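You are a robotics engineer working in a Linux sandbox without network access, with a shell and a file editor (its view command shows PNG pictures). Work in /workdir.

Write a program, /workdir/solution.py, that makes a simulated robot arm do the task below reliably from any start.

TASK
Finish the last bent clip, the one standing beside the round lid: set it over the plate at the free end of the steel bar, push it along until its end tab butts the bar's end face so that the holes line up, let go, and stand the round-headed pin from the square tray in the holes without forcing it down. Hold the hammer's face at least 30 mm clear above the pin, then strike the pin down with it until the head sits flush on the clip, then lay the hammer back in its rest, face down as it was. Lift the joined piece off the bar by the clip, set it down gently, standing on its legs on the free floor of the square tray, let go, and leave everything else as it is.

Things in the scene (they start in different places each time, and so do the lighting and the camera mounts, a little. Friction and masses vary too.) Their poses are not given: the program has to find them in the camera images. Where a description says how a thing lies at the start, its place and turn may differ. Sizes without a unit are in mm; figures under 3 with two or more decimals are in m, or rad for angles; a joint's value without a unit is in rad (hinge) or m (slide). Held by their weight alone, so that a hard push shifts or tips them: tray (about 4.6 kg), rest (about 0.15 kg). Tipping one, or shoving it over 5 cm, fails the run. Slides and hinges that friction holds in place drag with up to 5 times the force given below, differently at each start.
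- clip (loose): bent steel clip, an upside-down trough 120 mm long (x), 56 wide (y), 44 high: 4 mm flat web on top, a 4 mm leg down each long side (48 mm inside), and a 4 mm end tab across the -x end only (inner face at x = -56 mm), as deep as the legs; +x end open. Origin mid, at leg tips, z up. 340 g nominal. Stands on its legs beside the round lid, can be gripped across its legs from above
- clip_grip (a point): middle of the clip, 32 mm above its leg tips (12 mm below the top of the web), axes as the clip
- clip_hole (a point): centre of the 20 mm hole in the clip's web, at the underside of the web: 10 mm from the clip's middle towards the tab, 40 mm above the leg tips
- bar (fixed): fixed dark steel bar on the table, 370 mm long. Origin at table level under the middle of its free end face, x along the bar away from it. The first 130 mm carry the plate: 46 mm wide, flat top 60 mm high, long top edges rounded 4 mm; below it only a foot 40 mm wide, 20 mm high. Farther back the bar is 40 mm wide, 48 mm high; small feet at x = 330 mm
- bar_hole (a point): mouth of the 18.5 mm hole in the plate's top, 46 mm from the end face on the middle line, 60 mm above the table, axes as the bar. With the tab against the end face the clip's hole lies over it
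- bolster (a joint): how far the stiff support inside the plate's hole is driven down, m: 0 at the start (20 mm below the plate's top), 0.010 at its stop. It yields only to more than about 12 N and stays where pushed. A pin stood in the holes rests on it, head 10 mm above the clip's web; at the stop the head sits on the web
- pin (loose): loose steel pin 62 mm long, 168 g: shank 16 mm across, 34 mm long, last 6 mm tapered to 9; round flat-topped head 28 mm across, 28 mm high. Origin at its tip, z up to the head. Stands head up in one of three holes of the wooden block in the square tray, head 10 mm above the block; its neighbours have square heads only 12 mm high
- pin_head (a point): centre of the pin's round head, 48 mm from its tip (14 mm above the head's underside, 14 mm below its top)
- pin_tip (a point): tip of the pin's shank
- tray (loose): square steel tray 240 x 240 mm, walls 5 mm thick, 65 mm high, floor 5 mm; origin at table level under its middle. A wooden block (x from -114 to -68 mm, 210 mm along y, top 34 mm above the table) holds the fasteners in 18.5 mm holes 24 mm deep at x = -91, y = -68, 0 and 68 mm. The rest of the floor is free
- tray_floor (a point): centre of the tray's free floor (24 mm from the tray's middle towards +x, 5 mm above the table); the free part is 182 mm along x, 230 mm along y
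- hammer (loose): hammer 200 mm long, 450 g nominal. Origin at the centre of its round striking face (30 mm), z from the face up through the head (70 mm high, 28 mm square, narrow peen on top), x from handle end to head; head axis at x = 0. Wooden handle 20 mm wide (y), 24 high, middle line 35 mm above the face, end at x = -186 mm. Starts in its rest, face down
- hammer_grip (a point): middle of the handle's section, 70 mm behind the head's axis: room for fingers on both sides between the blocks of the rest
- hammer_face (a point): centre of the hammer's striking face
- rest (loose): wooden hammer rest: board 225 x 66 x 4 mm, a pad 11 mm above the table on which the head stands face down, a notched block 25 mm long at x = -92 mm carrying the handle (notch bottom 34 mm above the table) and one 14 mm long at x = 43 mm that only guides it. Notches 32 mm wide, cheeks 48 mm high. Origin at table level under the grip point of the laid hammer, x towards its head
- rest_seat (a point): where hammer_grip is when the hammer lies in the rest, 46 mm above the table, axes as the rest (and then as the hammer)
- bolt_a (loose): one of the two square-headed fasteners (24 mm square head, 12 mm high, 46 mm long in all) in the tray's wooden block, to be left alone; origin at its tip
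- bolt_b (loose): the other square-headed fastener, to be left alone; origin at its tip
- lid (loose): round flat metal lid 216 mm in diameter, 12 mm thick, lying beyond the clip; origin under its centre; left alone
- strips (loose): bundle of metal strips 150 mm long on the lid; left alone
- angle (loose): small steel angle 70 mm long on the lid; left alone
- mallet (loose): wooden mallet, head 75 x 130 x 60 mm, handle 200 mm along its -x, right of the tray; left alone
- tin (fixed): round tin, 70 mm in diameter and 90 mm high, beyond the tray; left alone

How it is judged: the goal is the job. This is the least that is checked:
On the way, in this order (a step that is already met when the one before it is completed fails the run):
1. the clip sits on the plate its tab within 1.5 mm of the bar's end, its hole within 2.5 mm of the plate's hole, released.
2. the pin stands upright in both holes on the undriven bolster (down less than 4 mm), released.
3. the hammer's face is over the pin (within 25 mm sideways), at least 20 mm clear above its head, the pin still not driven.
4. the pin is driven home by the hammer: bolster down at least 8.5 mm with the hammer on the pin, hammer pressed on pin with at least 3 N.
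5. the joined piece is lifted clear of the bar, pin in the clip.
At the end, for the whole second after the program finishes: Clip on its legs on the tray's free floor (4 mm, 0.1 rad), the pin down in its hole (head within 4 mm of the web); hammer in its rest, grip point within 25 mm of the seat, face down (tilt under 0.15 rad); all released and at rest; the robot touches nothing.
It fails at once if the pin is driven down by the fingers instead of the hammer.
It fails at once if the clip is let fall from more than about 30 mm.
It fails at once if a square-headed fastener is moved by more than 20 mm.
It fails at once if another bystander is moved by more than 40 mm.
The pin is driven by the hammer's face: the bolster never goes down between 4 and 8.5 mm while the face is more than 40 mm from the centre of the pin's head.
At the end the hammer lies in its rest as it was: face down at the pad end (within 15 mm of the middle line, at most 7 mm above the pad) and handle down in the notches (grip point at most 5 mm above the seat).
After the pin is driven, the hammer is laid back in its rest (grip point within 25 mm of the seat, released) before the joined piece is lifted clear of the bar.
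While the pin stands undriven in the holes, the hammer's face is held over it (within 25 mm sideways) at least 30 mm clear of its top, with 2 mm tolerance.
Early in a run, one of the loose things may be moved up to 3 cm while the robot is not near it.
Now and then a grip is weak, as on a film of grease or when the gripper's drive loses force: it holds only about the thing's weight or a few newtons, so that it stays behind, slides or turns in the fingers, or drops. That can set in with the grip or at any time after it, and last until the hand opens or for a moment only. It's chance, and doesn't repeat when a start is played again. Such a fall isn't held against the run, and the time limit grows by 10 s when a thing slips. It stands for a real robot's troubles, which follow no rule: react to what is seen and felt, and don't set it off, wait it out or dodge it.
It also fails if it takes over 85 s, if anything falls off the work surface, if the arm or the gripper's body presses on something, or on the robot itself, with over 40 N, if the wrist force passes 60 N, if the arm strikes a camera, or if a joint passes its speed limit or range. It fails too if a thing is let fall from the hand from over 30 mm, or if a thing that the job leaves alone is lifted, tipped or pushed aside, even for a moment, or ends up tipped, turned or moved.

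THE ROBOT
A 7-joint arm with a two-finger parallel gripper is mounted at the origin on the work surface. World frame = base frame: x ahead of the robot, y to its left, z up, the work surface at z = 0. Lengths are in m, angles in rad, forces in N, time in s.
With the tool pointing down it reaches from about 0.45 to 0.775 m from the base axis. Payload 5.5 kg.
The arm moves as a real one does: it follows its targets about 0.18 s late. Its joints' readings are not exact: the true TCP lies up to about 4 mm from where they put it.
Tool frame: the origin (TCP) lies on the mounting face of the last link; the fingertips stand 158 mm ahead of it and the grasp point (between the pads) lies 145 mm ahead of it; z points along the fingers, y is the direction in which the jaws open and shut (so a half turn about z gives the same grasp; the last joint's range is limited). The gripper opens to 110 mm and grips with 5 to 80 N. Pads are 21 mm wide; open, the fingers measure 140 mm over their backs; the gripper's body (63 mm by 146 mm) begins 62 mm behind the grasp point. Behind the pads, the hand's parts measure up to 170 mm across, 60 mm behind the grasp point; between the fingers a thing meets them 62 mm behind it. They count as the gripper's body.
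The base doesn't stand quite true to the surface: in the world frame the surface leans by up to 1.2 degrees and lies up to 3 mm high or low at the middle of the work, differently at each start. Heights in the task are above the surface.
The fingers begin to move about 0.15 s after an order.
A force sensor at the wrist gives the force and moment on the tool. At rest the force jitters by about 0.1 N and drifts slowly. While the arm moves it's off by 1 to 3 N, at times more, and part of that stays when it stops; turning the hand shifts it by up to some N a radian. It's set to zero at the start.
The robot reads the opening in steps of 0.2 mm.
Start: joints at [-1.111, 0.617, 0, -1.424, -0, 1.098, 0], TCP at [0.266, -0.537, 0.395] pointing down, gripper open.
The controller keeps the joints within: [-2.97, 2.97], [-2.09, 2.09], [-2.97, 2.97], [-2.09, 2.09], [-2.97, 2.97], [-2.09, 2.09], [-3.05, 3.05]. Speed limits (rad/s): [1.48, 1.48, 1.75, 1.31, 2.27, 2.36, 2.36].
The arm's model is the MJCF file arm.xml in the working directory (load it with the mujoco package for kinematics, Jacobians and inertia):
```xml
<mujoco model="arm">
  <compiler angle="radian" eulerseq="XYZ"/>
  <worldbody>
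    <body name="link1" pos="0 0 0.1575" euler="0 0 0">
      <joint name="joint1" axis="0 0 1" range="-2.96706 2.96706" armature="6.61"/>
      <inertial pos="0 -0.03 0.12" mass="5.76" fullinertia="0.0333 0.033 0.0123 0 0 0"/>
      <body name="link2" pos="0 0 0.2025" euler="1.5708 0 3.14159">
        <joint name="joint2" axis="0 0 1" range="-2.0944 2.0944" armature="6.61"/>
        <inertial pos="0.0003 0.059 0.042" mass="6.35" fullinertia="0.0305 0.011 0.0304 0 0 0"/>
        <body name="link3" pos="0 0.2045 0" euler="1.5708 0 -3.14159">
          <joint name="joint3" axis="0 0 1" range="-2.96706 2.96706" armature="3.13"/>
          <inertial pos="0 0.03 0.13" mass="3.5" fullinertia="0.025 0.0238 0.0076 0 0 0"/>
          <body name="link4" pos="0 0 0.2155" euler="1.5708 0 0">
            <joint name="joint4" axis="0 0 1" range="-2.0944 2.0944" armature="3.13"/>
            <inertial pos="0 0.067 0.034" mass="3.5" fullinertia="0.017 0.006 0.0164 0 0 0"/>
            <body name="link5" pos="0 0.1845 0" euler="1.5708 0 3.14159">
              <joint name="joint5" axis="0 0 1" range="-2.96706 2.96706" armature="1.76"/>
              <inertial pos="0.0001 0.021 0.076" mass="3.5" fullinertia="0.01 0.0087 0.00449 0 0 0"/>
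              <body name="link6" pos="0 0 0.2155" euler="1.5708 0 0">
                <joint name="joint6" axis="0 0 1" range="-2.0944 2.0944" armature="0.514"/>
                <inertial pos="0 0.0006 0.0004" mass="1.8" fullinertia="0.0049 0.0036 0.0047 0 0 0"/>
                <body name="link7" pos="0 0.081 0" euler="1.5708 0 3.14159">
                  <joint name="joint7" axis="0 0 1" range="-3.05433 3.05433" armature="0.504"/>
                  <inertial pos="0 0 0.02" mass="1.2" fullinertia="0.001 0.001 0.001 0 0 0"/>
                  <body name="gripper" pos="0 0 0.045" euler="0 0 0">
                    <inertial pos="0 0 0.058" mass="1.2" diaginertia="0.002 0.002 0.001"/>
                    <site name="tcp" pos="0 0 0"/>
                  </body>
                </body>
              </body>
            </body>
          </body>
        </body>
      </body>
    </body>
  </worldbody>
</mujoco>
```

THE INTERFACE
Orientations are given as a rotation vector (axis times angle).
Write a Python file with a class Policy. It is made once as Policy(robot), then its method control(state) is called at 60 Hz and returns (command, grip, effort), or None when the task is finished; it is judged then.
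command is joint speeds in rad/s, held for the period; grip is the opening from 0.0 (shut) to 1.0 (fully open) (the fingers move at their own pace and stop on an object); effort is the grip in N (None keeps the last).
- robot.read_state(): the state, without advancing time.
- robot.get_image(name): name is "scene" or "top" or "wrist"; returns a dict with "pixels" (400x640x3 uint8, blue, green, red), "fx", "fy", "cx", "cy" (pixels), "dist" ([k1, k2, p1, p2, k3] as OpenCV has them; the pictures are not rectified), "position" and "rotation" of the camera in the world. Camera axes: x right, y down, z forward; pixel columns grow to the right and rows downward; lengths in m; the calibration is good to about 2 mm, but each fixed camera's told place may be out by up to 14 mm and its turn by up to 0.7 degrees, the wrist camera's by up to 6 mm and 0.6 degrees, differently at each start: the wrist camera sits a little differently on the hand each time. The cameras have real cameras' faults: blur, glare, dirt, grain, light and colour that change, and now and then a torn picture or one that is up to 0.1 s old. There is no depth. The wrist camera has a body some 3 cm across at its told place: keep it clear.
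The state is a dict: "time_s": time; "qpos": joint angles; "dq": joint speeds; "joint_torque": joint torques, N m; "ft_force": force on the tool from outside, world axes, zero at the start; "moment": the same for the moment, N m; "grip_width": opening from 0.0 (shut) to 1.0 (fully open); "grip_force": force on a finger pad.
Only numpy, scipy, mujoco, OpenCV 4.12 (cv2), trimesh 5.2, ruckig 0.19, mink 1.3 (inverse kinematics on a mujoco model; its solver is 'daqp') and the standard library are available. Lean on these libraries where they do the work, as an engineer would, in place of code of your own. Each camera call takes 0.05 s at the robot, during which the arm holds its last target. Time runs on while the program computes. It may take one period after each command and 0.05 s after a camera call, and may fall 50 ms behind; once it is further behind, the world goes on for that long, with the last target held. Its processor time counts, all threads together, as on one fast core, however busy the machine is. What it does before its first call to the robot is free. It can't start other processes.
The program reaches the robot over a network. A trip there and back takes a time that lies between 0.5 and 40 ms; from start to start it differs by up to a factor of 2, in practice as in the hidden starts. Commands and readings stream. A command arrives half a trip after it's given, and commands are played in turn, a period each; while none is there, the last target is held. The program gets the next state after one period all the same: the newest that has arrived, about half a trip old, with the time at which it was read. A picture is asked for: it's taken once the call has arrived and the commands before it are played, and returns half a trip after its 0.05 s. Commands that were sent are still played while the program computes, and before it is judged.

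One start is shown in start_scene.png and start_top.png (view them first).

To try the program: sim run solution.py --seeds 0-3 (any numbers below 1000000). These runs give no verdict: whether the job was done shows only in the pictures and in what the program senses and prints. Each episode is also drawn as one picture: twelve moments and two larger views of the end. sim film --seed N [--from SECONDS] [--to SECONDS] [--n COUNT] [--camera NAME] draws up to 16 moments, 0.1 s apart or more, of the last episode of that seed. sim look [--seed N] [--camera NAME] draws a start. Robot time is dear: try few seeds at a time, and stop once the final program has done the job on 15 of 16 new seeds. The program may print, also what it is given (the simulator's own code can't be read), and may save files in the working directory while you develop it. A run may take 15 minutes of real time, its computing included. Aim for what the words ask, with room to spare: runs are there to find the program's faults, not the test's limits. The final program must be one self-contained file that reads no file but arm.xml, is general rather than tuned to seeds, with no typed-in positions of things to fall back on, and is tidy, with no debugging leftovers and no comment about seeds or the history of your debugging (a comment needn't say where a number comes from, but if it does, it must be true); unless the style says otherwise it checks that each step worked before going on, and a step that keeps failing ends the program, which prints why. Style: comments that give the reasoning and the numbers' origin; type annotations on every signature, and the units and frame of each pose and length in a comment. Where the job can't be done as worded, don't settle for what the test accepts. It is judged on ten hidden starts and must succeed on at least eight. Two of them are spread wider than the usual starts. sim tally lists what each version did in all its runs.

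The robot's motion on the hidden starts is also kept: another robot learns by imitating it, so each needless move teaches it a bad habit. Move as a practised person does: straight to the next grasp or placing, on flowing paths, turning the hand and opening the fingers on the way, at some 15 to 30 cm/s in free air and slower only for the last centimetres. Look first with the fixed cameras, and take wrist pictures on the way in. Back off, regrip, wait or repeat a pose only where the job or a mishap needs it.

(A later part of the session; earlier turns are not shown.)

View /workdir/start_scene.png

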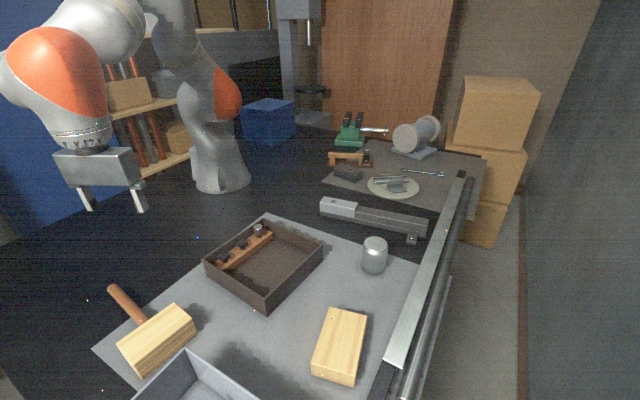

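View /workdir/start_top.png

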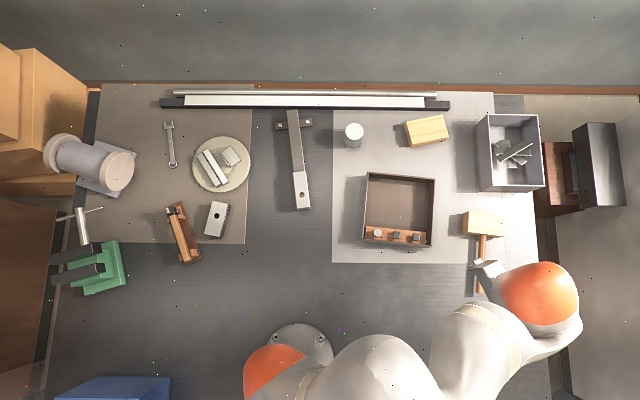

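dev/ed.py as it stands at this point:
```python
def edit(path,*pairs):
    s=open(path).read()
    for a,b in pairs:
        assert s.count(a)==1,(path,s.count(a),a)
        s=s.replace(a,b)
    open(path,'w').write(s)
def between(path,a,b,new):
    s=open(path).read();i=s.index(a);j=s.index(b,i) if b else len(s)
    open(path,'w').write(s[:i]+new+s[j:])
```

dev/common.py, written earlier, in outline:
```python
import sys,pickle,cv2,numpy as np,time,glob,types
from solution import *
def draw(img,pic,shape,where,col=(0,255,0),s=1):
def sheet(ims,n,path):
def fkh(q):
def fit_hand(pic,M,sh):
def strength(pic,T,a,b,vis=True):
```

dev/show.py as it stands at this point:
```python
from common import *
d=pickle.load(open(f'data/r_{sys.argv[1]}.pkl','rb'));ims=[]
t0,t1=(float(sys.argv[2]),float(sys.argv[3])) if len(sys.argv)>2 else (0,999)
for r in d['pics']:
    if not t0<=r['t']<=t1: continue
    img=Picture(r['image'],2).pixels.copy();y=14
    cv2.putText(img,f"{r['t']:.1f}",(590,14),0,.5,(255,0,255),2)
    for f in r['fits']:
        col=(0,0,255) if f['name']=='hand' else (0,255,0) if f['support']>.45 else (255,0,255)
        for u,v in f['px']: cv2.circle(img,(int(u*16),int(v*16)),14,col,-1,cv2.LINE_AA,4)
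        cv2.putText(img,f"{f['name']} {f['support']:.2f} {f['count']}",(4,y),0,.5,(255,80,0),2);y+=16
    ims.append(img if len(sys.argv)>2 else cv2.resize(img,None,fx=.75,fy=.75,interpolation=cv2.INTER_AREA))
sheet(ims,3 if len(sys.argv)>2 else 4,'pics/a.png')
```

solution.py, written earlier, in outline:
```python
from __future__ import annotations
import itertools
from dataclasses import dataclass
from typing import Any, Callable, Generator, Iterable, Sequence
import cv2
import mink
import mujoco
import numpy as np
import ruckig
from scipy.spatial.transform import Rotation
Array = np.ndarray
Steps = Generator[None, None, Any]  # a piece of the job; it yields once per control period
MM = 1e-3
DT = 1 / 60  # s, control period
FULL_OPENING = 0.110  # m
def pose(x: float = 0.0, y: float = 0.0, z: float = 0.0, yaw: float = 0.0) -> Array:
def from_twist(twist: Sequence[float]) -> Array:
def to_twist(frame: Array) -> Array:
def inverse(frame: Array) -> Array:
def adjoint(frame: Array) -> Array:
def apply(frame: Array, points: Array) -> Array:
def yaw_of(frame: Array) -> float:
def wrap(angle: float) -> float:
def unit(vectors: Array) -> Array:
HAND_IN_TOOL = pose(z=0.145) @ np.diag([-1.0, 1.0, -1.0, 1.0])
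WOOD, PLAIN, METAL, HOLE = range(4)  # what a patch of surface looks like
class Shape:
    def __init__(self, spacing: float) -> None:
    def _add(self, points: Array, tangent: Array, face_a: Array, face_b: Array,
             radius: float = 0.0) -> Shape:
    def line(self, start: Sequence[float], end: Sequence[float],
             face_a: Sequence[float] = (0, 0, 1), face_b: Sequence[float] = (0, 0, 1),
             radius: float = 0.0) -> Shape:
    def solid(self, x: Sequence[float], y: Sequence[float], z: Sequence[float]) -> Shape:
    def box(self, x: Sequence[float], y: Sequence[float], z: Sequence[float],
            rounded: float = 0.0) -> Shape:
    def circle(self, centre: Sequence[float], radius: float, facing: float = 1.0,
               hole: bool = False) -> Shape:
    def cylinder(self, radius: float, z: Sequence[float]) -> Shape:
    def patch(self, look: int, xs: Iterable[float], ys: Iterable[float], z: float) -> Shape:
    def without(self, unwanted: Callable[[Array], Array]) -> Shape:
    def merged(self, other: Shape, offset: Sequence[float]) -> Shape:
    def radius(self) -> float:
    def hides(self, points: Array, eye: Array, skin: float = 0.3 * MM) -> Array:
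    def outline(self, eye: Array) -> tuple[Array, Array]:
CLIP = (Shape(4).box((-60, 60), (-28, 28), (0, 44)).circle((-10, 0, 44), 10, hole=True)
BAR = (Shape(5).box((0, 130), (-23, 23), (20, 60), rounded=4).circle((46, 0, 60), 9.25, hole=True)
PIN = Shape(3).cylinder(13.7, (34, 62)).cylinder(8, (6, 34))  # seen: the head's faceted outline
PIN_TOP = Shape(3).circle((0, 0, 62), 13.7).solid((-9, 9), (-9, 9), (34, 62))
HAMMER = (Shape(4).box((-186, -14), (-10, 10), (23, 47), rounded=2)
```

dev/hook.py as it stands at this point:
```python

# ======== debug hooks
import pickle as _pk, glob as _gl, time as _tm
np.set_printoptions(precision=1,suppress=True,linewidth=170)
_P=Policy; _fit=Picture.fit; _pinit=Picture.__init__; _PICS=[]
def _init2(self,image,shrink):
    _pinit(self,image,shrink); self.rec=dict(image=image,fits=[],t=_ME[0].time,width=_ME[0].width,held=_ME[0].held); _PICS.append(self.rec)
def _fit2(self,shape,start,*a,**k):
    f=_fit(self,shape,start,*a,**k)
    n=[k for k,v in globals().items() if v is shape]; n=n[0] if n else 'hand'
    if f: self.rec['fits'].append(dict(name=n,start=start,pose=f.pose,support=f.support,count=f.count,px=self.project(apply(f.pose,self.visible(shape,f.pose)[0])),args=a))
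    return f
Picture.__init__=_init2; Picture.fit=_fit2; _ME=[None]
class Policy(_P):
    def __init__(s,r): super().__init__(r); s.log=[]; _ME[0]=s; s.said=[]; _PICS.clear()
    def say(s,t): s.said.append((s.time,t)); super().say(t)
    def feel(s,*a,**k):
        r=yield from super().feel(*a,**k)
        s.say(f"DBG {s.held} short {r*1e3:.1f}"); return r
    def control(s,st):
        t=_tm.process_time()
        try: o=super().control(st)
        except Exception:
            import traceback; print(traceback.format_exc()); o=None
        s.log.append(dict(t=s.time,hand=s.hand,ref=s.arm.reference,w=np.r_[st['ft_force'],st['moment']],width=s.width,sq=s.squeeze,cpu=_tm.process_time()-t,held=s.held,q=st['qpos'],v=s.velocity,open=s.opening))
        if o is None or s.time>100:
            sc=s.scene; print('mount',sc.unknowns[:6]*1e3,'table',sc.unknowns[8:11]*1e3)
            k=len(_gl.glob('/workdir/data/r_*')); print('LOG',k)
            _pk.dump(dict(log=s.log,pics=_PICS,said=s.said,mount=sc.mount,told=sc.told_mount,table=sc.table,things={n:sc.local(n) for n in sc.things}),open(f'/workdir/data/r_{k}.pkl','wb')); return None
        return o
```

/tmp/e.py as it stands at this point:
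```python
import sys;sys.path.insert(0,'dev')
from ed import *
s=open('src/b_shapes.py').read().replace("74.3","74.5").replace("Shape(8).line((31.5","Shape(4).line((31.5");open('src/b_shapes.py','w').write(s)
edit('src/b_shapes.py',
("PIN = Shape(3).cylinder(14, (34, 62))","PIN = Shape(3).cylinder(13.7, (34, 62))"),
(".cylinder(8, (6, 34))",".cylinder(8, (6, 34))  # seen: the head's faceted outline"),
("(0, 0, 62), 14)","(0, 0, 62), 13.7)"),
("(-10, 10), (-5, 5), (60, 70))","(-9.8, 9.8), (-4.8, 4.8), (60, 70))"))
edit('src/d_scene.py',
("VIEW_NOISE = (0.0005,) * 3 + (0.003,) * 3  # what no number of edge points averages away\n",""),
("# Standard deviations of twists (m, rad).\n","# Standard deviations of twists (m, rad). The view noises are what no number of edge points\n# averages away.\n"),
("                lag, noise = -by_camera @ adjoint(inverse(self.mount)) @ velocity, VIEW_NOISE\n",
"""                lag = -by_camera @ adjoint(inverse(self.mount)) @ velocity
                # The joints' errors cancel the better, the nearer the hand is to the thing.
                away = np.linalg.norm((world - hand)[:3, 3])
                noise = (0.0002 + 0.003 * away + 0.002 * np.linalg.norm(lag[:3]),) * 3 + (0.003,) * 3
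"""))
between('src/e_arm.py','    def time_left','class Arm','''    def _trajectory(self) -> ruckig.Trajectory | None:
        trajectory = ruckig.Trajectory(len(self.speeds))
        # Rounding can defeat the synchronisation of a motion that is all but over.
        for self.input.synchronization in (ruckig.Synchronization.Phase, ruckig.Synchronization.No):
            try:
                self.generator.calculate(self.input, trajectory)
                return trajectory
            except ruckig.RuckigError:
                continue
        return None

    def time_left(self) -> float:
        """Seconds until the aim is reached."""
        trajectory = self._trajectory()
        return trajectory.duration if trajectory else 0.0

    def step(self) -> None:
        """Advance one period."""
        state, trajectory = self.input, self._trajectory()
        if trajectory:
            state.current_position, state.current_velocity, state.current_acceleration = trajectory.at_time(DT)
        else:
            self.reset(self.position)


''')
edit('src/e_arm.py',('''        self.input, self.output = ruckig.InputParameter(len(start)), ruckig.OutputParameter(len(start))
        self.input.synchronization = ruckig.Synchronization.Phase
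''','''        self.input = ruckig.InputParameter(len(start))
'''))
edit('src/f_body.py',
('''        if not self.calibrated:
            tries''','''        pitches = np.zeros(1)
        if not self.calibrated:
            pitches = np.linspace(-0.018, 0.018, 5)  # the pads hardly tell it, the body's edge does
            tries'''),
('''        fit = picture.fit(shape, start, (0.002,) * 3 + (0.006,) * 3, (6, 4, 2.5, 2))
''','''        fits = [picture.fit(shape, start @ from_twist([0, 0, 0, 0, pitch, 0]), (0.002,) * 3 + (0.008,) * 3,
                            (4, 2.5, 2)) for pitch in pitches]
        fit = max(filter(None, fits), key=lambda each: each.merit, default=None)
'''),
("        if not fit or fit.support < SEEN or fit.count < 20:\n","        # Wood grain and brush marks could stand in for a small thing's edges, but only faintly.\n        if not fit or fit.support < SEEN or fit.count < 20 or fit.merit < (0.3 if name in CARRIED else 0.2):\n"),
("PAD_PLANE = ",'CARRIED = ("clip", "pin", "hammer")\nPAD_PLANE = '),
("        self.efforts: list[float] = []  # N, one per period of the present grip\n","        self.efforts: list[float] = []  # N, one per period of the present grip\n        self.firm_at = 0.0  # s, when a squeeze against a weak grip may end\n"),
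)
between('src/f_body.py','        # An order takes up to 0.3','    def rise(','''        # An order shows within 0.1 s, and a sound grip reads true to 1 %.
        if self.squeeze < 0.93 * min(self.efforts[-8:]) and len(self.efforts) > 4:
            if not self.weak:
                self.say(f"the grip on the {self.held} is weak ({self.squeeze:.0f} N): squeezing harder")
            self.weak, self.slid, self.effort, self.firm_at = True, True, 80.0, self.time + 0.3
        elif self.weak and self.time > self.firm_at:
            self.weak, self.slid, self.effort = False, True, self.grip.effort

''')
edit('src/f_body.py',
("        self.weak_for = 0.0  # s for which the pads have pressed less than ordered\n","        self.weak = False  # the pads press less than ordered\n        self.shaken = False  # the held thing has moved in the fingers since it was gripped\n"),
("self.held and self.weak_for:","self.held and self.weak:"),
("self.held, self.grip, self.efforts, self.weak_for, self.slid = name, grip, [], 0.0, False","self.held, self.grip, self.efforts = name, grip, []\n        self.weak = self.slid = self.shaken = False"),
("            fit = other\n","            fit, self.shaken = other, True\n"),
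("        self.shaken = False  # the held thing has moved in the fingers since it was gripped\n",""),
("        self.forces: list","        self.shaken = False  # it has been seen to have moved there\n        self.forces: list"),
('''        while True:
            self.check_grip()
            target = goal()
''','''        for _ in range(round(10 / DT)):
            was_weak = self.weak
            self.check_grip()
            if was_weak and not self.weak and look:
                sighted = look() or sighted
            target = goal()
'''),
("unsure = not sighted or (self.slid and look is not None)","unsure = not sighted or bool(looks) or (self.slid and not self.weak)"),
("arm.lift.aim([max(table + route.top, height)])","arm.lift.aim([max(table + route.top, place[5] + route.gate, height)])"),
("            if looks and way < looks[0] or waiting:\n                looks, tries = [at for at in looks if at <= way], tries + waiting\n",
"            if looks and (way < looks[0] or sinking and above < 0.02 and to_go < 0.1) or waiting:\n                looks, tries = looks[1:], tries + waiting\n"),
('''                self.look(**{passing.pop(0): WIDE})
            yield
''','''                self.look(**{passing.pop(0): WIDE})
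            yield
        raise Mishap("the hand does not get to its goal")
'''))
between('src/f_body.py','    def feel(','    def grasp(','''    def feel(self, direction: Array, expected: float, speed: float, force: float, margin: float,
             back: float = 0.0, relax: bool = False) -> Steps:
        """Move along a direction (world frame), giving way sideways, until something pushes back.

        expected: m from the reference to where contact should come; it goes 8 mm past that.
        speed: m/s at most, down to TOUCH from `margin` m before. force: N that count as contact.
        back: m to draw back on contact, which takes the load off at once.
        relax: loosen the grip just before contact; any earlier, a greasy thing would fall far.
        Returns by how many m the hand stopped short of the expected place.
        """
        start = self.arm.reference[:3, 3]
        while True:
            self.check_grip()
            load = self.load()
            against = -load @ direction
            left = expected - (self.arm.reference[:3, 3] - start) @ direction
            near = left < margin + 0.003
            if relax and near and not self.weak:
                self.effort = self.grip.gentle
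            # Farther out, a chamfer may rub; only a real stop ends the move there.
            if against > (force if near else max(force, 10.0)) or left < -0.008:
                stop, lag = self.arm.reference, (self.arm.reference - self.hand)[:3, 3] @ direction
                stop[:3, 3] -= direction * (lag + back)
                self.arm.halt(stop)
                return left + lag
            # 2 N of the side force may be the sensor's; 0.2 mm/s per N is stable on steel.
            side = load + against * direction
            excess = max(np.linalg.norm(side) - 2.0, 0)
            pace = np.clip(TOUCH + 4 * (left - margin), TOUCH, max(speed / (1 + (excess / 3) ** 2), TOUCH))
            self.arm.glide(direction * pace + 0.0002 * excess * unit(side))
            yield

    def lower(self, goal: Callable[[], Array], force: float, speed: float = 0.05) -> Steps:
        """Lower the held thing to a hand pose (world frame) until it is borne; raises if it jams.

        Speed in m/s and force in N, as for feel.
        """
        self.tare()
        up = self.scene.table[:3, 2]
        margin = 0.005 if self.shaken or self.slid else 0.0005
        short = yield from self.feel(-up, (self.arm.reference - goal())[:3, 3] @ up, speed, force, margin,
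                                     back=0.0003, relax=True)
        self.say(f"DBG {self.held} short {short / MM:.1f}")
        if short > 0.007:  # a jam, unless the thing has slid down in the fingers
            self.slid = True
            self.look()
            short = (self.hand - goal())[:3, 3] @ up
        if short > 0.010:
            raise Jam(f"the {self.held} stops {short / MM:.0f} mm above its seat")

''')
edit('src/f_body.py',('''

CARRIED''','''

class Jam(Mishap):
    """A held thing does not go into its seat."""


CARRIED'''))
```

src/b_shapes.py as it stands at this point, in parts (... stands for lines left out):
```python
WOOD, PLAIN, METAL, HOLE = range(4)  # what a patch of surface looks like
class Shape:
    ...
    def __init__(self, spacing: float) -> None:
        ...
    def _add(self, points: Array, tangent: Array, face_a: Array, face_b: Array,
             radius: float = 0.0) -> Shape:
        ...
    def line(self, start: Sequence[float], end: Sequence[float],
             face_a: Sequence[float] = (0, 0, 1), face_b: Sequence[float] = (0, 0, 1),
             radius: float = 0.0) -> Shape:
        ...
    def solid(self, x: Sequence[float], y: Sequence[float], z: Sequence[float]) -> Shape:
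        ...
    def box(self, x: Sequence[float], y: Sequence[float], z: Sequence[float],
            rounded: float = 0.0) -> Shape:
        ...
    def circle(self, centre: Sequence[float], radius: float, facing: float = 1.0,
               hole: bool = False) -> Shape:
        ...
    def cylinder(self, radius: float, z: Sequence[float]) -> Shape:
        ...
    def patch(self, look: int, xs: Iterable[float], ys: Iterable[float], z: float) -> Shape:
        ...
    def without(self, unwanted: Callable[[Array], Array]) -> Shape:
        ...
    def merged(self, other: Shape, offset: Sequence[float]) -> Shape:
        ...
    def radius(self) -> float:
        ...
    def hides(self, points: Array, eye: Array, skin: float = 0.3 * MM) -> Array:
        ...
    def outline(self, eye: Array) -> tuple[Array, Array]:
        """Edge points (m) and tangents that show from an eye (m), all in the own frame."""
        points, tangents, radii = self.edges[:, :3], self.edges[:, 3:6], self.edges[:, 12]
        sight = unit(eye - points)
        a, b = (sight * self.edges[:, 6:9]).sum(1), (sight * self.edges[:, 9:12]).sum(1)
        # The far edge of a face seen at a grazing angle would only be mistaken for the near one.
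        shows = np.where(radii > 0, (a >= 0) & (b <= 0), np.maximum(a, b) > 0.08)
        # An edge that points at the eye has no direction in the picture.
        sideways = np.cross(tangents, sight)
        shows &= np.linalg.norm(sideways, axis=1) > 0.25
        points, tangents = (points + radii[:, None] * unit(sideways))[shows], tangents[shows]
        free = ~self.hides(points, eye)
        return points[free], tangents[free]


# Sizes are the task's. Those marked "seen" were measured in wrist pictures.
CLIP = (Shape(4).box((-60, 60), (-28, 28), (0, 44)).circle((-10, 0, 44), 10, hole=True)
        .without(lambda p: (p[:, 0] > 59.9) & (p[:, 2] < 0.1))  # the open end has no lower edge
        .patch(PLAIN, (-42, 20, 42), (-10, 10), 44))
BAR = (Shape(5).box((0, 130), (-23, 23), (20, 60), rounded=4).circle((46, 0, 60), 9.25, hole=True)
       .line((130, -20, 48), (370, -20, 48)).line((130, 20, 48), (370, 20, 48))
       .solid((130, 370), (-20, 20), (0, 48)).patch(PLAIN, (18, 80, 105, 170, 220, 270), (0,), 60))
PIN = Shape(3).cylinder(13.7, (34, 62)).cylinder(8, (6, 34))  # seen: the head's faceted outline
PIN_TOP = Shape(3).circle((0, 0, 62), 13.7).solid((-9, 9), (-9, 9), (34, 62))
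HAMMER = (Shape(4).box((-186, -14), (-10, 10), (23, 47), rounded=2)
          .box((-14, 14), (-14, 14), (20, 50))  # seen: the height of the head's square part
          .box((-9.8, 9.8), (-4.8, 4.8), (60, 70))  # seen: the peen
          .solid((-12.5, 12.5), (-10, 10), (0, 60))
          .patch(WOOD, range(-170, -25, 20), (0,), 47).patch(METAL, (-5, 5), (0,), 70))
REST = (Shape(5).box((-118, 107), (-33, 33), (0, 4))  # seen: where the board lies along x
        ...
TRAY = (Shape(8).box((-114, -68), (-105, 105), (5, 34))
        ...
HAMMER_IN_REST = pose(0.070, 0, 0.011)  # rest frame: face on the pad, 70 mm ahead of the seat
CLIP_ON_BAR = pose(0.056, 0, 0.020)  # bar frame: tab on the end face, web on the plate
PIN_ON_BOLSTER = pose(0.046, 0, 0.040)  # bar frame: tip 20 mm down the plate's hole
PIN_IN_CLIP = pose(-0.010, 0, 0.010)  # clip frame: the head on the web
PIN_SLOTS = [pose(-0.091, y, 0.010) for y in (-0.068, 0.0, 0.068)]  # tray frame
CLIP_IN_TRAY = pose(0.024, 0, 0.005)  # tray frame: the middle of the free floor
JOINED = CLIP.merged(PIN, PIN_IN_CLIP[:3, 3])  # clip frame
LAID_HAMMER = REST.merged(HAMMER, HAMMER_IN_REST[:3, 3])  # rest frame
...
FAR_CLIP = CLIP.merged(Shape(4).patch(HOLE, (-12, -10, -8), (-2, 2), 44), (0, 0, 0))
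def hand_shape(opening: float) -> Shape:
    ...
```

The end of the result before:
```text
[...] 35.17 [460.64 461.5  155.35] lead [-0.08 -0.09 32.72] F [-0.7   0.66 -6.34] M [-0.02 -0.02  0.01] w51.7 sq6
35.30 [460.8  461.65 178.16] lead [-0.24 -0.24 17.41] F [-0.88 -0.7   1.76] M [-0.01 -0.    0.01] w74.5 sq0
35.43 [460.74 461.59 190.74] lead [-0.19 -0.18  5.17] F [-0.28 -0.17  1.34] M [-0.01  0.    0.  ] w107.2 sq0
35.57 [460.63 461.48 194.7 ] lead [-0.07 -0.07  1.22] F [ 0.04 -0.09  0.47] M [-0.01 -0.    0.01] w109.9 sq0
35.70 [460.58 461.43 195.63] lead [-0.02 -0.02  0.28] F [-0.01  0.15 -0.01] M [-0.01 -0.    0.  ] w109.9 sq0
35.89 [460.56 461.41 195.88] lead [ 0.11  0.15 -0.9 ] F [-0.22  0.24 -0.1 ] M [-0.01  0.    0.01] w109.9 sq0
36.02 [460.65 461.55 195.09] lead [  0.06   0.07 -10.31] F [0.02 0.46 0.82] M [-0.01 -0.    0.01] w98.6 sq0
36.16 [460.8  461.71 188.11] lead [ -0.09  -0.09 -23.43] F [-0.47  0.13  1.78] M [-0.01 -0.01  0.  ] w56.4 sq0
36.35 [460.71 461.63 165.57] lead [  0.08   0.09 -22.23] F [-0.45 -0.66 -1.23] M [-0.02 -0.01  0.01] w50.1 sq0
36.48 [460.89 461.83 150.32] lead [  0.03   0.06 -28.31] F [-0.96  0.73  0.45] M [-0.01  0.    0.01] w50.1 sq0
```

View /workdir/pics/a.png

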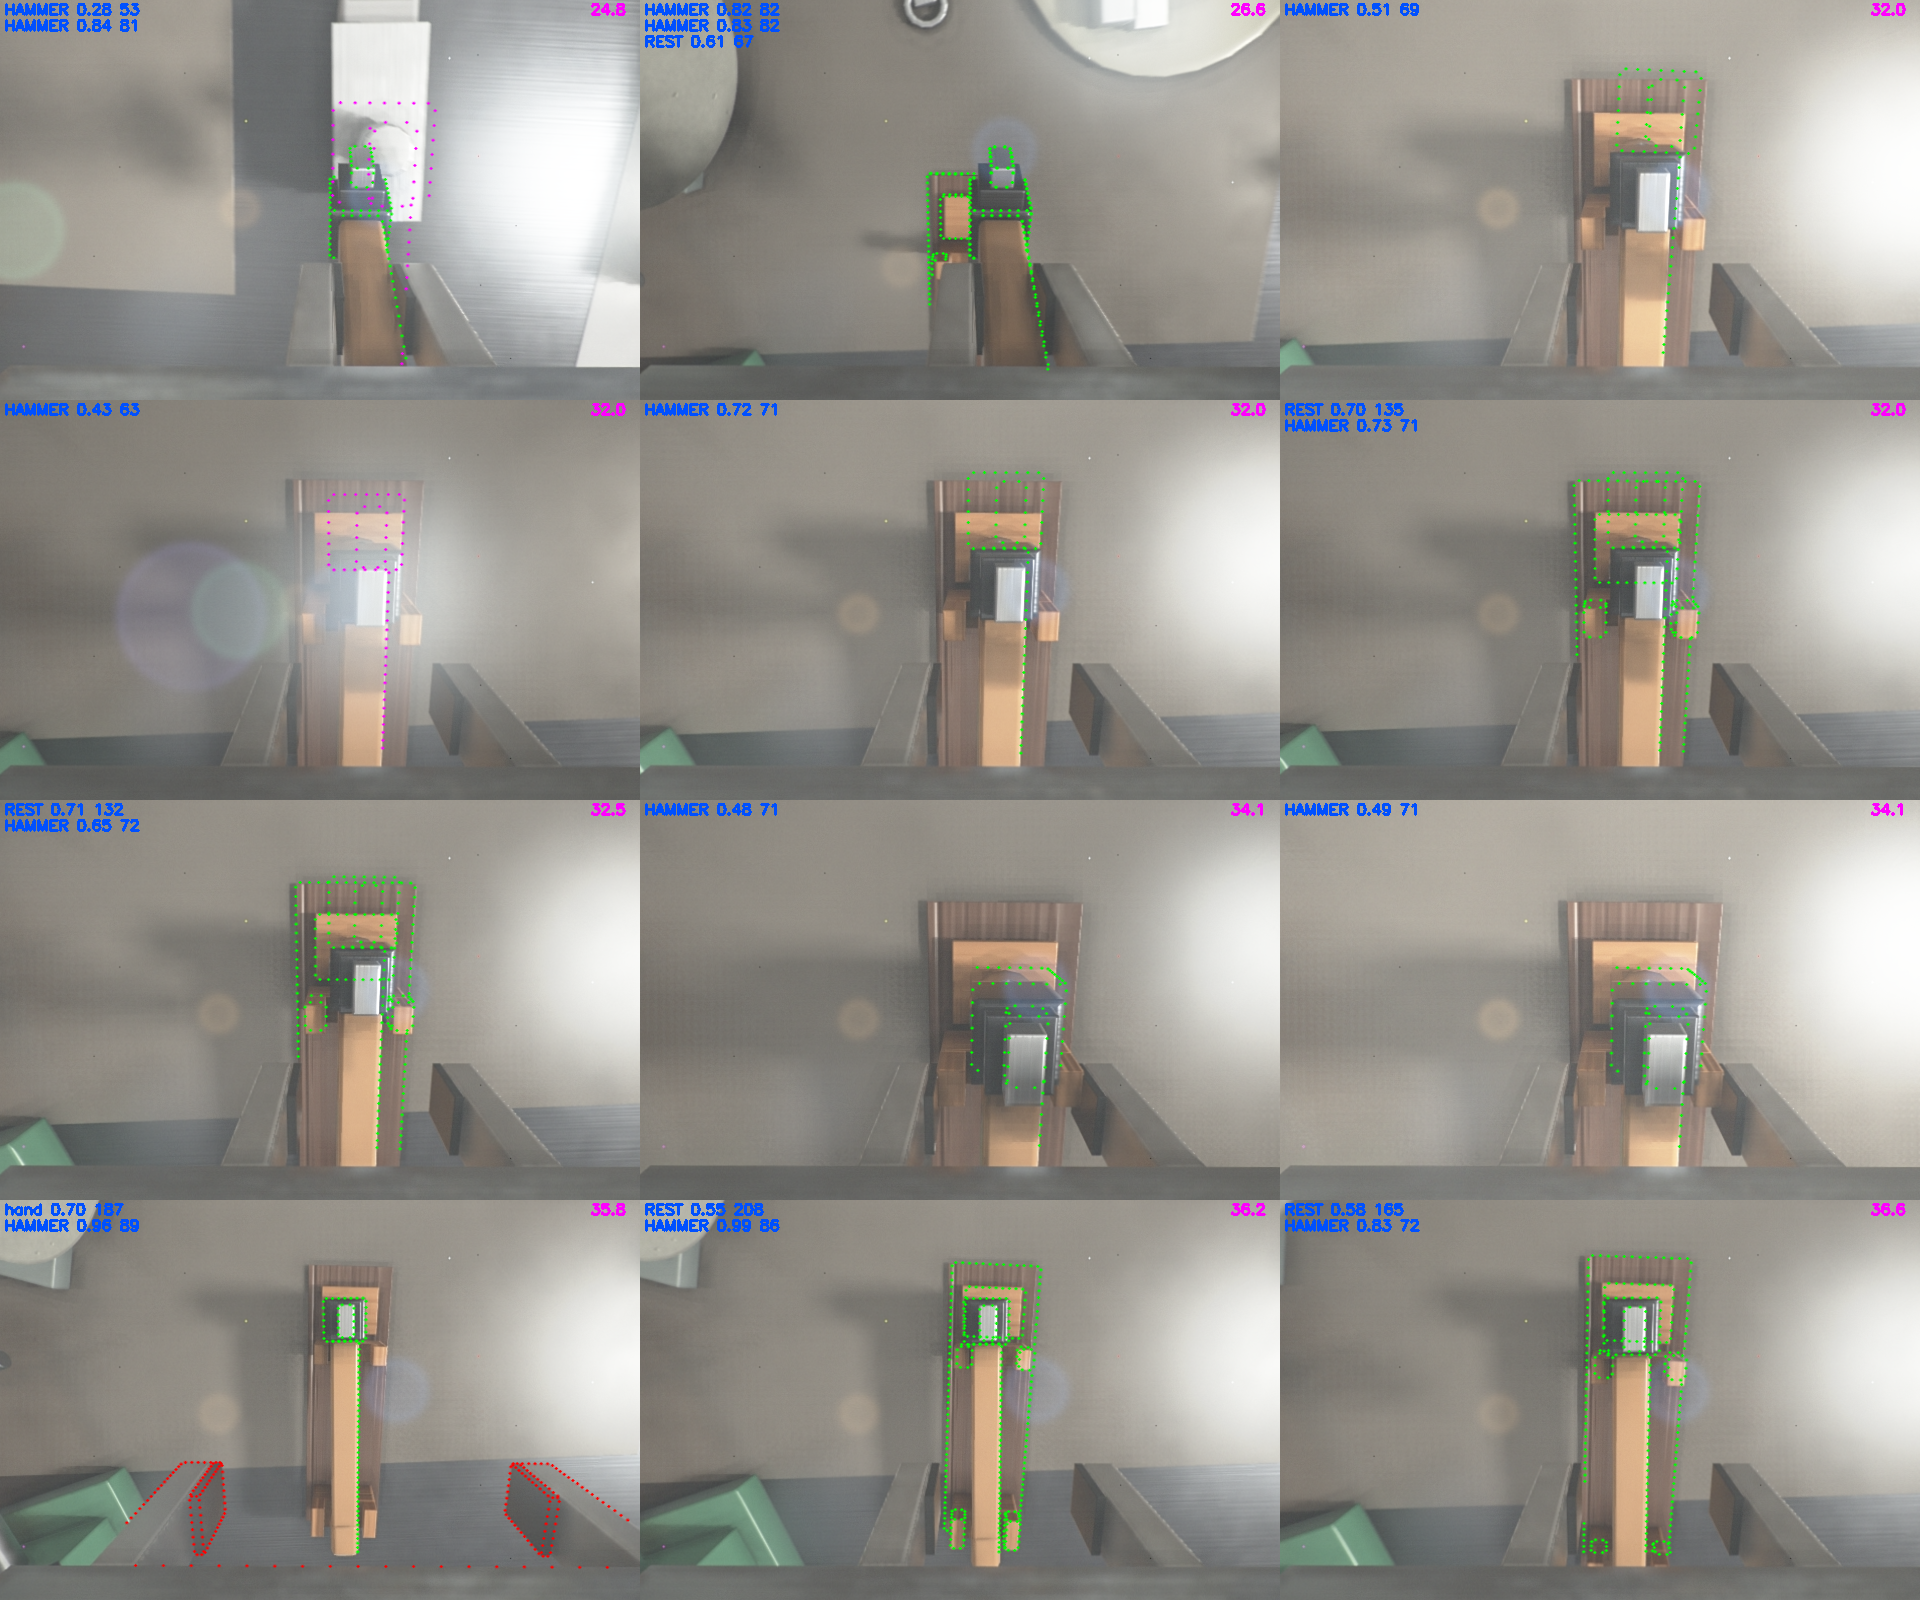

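```bash
cd /workdir && python - <<'E'
import sys; sys.path.insert(0,'dev')
from ed import *
edit('dev/hook.py',("support=f.support,","support=f.support,merit=f.merit,"))
E
cat > dev/t_sup.py <<'E'
from common import *
import solution as S
np.set_printoptions(precision=2,linewidth=200)
R={}
for k in range(17,27):
    d=pickle.load(open(f'data/r_{k}.pkl','rb'))
    for p in d['pics']:
        if p['image']['pixels'] is None: continue
        fs=[f for f in p['fits'] if f['name'] in('HAMMER','CLIP','PIN','JOINED') and not (p['held'] and f['name'].lower().replace('joined','clip')==p['held'])]
        if not fs: continue
        pic=Picture(p['image'],2); pic.blockers=[(hand_shape(p['width']),inverse(d['mount']))]; pic.margin=.0015
        for f in fs:
            if p['held']: continue
            sh=getattr(S,f['name']); g=pic.fit(sh,f['start'],*f['args'])
            if g: R.setdefault(f['name'],[]).append((k,round(p['t'],1),round(g.support,2),round(g.merit,2),g.count))
for n,v in R.items():
    print(n,len(v),'support',np.percentile([x[2] for x in v],[0,10,50]),'merit',np.percentile([x[3] for x in v],[0,10,50]))
    print('  ',sorted(v,key=lambda x:x[2])[:16])
E
OMP_NUM_THREADS=1 python dev/t_sup.py; python dev/show.py 25 23 34
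```

View /workdir/pics/a.png

```text
CLIP 30 support [0.8  0.9  0.98] merit [0.63 0.67 0.77]
   [(24, 4.8, 0.8, 0.63, 85), (24, 12.8, 0.83, 0.7, 59), (24, 5.3, 0.9, 0.76, 50), (25, 11.5, 0.9, 0.72, 69), (21, 4.5, 0.92, 0.77, 112), (23, 5.0, 0.95, 0.77, 112), (18, 3.7, 0.96, 0.82, 112), (17, 10.9, 0.97, 0.71, 71), (18, 11.7, 0.97, 0.78, 66), (19, 4.6, 0.97, 0.8, 112), (20, 4.3, 0.97, 0.67, 123), (20, 4.8, 0.97, 0.66, 97), (21, 12.2, 0.97, 0.72, 66), (23, 12.2, 0.97, 0.73, 71), (17, 4.2, 0.98, 0.75, 112), (20, 11.4, 0.98, 0.7, 82)]
PIN 33 support [0.44 0.54 0.66] merit [0.21 0.29 0.47]
   [(20, 20.4, 0.44, 0.21, 63), (19, 22.3, 0.47, 0.33, 53), (20, 13.0, 0.52, 0.29, 58), (20, 20.4, 0.53, 0.27, 64), (21, 21.2, 0.56, 0.33, 61), (24, 20.5, 0.57, 0.27, 54), (22, 18.9, 0.59, 0.35, 63), (20, 20.4, 0.6, 0.31, 63), (23, 20.3, 0.6, 0.38, 63), (26, 19.7, 0.6, 0.35, 63), (17, 17.5, 0.62, 0.37, 64), (18, 18.8, 0.65, 0.42, 60), (24, 20.5, 0.65, 0.37, 55), (25, 12.6, 0.65, 0.46, 52), (21, 14.5, 0.66, 0.47, 58), (25, 18.4, 0.66, 0.44, 64)]
HAMMER 42 support [0.43 0.52 0.74] merit [0.25 0.34 0.54]
   [(26, 32.0, 0.43, 0.25, 63), (26, 34.1, 0.48, 0.25, 71), (24, 22.5, 0.49, 0.33, 75), (26, 34.1, 0.49, 0.27, 71), (26, 32.0, 0.51, 0.26, 69), (25, 20.2, 0.59, 0.42, 75), (20, 22.8, 0.61, 0.43, 99), (23, 22.3, 0.63, 0.43, 51), (21, 22.9, 0.65, 0.46, 89), (26, 32.5, 0.65, 0.39, 72), (17, 28.9, 0.67, 0.52, 52), (18, 30.6, 0.68, 0.52, 63), (20, 32.8, 0.69, 0.45, 58), (23, 22.6, 0.71, 0.55, 92), (25, 20.6, 0.72, 0.57, 105), (26, 32.0, 0.72, 0.39, 71)]
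JOINED 30 support [0.58 0.61 0.82] merit [0.37 0.43 0.58]
   [(24, 34.5, 0.58, 0.46, 119), (20, 35.0, 0.6, 0.37, 139), (18, 32.7, 0.61, 0.43, 139), (23, 34.1, 0.61, 0.39, 139), (17, 30.8, 0.63, 0.39, 179), (24, 34.7, 0.63, 0.49, 121), (25, 43.5, 0.66, 0.48, 139), (22, 32.9, 0.72, 0.5, 135), (21, 33.5, 0.73, 0.51, 139), (19, 34.6, 0.78, 0.54, 139), (26, 46.4, 0.78, 0.53, 144), (26, 52.2, 0.79, 0.51, 77), (23, 34.2, 0.8, 0.56, 139), (17, 31.0, 0.82, 0.6, 139), (20, 40.6, 0.82, 0.57, 67), (22, 37.8, 0.82, 0.64, 73)]
```

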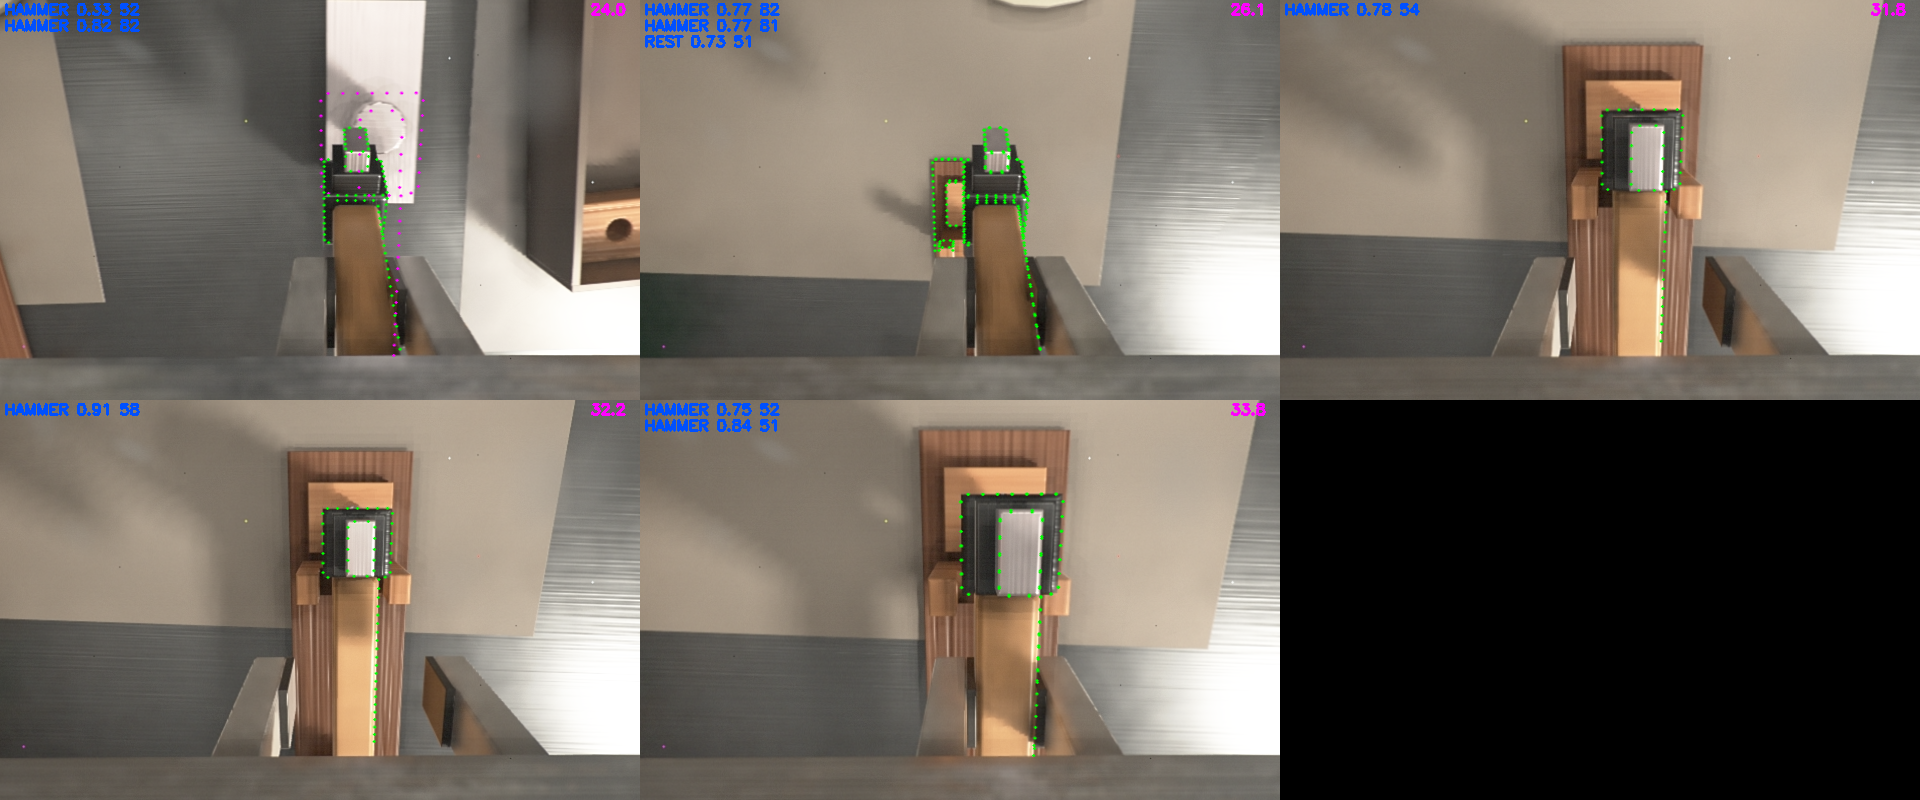

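```bash
cd /workdir && cat > dev/t_pinseat.py <<'E'
from common import *
ims=[]
for k in range(17,27):
    d=pickle.load(open(f'data/r_{k}.pkl','rb'))
    ts=[t for t,s in d['said'] if 'pin is in its' in s][0]
    p=[p for p in d['pics'] if abs(p['t']-ts)<.01][0]
    pic=Picture(p['image'],2); f=[f for f in p['fits'] if f['name']=='PIN'][0]
    im=cv2.resize(pic.pixels,None,fx=2,fy=2)
    for u,v in f['px']: cv2.circle(im,(int(2*u),int(2*v)),1,(0,255,0),-1)
    u,v=(2*f['px'].mean(0)).astype(int); ims.append(cv2.getRectSubPix(im,(380,380),(int(u),int(v))))
sheet(ims,5,'pics/a.png')
E
python dev/t_pinseat.py
```

View /workdir/pics/a.png

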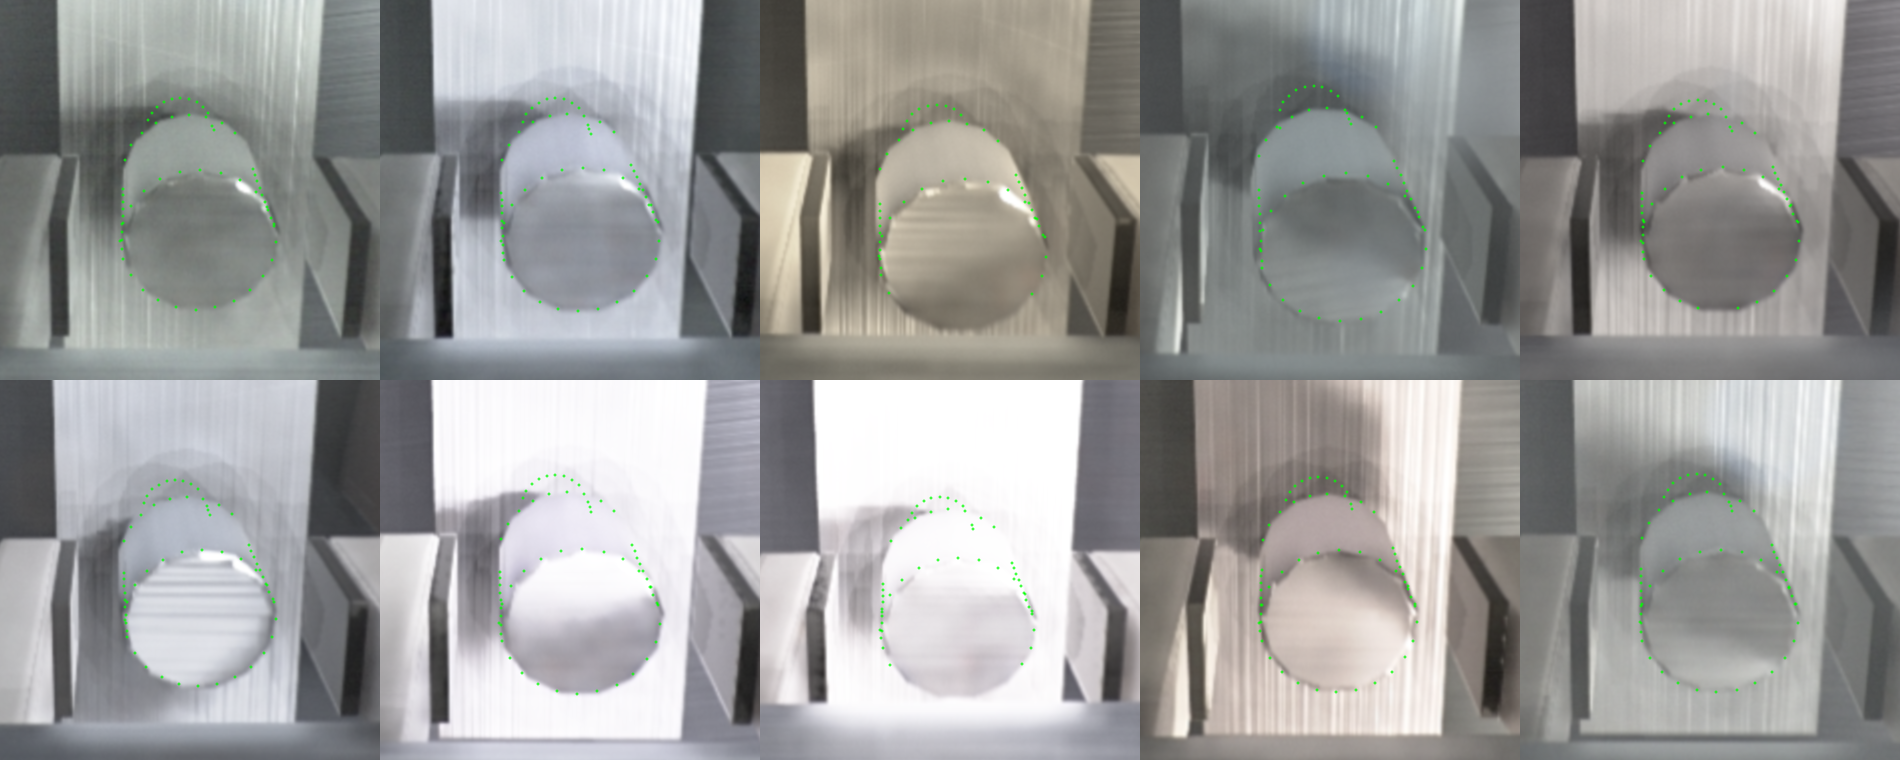

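```bash
cd /workdir && python - <<'E'
import sys; sys.path.insert(0,'dev')
from ed import *
edit('src/b_shapes.py',
("PIN_TOP = Shape(3)","PIN_SOCKET = Shape(3).solid((-40, 40), (-40, 40), (0, 24))  # pin frame: the block or clip it stands in\nPIN_TOP = Shape(3)"),
(".patch(WOOD, range(-170, -25, 20), (0,), 47).patch(METAL, (-5, 5), (0,), 70))",
 ".patch(WOOD, range(-170, -25, 20), (0,), 47).patch(METAL, (-8, 0, 8), (-8, 8), 60))"))
E
cat > dev/t_pin2.py <<'E'
from common import *
np.set_printoptions(precision=2,linewidth=200)
T=[];F=[]
for k in range(11,27):
    d=pickle.load(open(f'data/r_{k}.pkl','rb'))
    for p in d['pics']:
        if p['held']: continue
        for f in p['fits']:
            if f['name']=='PIN' or (f['name']=='CLIP' and p['t']>8):
                pic=Picture(p['image'],2); 
                if f['name']=='PIN': st=f['start']
                else: st=f['pose']@pose(-.01,0,.02)
                pic.blockers=[(hand_shape(p['width']),inverse(d['mount'])),(PIN_SOCKET,st)]; pic.margin=.0015
                g=pic.locate(PIN,st,np.eye(4),grid(.012,.003),np.zeros(1),(0.004, 0.004, 0.006, 0.012, 0.012, 0.03),.15)
                if g: (T if f['name']=='PIN' else F).append((k,round(p['t'],1),round(g.support,2),round(g.merit,2),g.count))
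print(len(T),sorted(T,key=lambda x:x[3])[:14]);print(sorted(F,key=lambda x:-x[3]))
d=pickle.load(open('data/r_26.pkl','rb'))
for p in d['pics']:
    if 31.9<p['t']<34.2:
        f=[f for f in p['fits'] if f['name']=='HAMMER'][0]
        pic=Picture(p['image'],2);pic.blockers=[(hand_shape(p['width']),inverse(d['mount']))]; pic.margin=.0015
        g=pic.locate(HAMMER,f['start'],np.eye(4),grid(.035,.003),np.arange(-2,3)*.018,(0.004, 0.004, 0.006, 0.012, 0.012, 0.03),.15)
        print(p['t'],g.support,g.merit,to_twist(inverse(f['start'])@g.pose)*1e3)
E
OMP_NUM_THREADS=1 python dev/t_pin2.py
```

```text
51 [(20, 20.4, 0.51, 0.26, 51), (24, 20.5, 0.7, 0.33, 43), (20, 20.4, 0.67, 0.35, 51), (20, 20.4, 0.71, 0.36, 51), (12, 19.8, 0.61, 0.37, 51), (22, 18.9, 0.61, 0.39, 51), (19, 22.3, 0.57, 0.4, 44), (21, 21.2, 0.66, 0.4, 50), (23, 20.3, 0.63, 0.4, 51), (20, 13.0, 0.7, 0.41, 43), (26, 19.7, 0.73, 0.42, 51), (24, 20.5, 0.73, 0.43, 45), (14, 14.0, 0.82, 0.48, 51), (17, 17.5, 0.82, 0.48, 51)]
[(15, 15.6, 0.48, 0.28, 21), (26, 11.7, 0.5, 0.24, 14), (12, 11.8, 0.28, 0.16, 18), (20, 11.4, 0.29, 0.16, 14)]
32.0167 0.7666666666666667 0.5101158022880554 [-28.33   1.57  -1.39   3.78   3.53  33.42]
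32.0167 0.7213114754098361 0.38147851824760437 [-22.03   0.8   -1.02   2.11   1.1   14.84]
32.0167 0.7096774193548387 0.5085640549659729 [-28.11  -0.53  -1.54   2.44   2.32  -1.14]
32.0167 0.7301587301587301 0.5256072878837585 [-28.32  -0.6   -1.48   2.38   2.1   -7.98]
32.475 0.765625 0.547813355922699 [-28.26   0.07  -1.56   1.96   1.87  -6.75]
34.1083 0.6571428571428571 0.3585452139377594 [-6.04 -0.18 -4.29  5.37  3.62 18.83]
34.1083 0.6571428571428571 0.3838137090206146 [-6.14 -0.13 -4.55  5.74  3.82 11.35]
```

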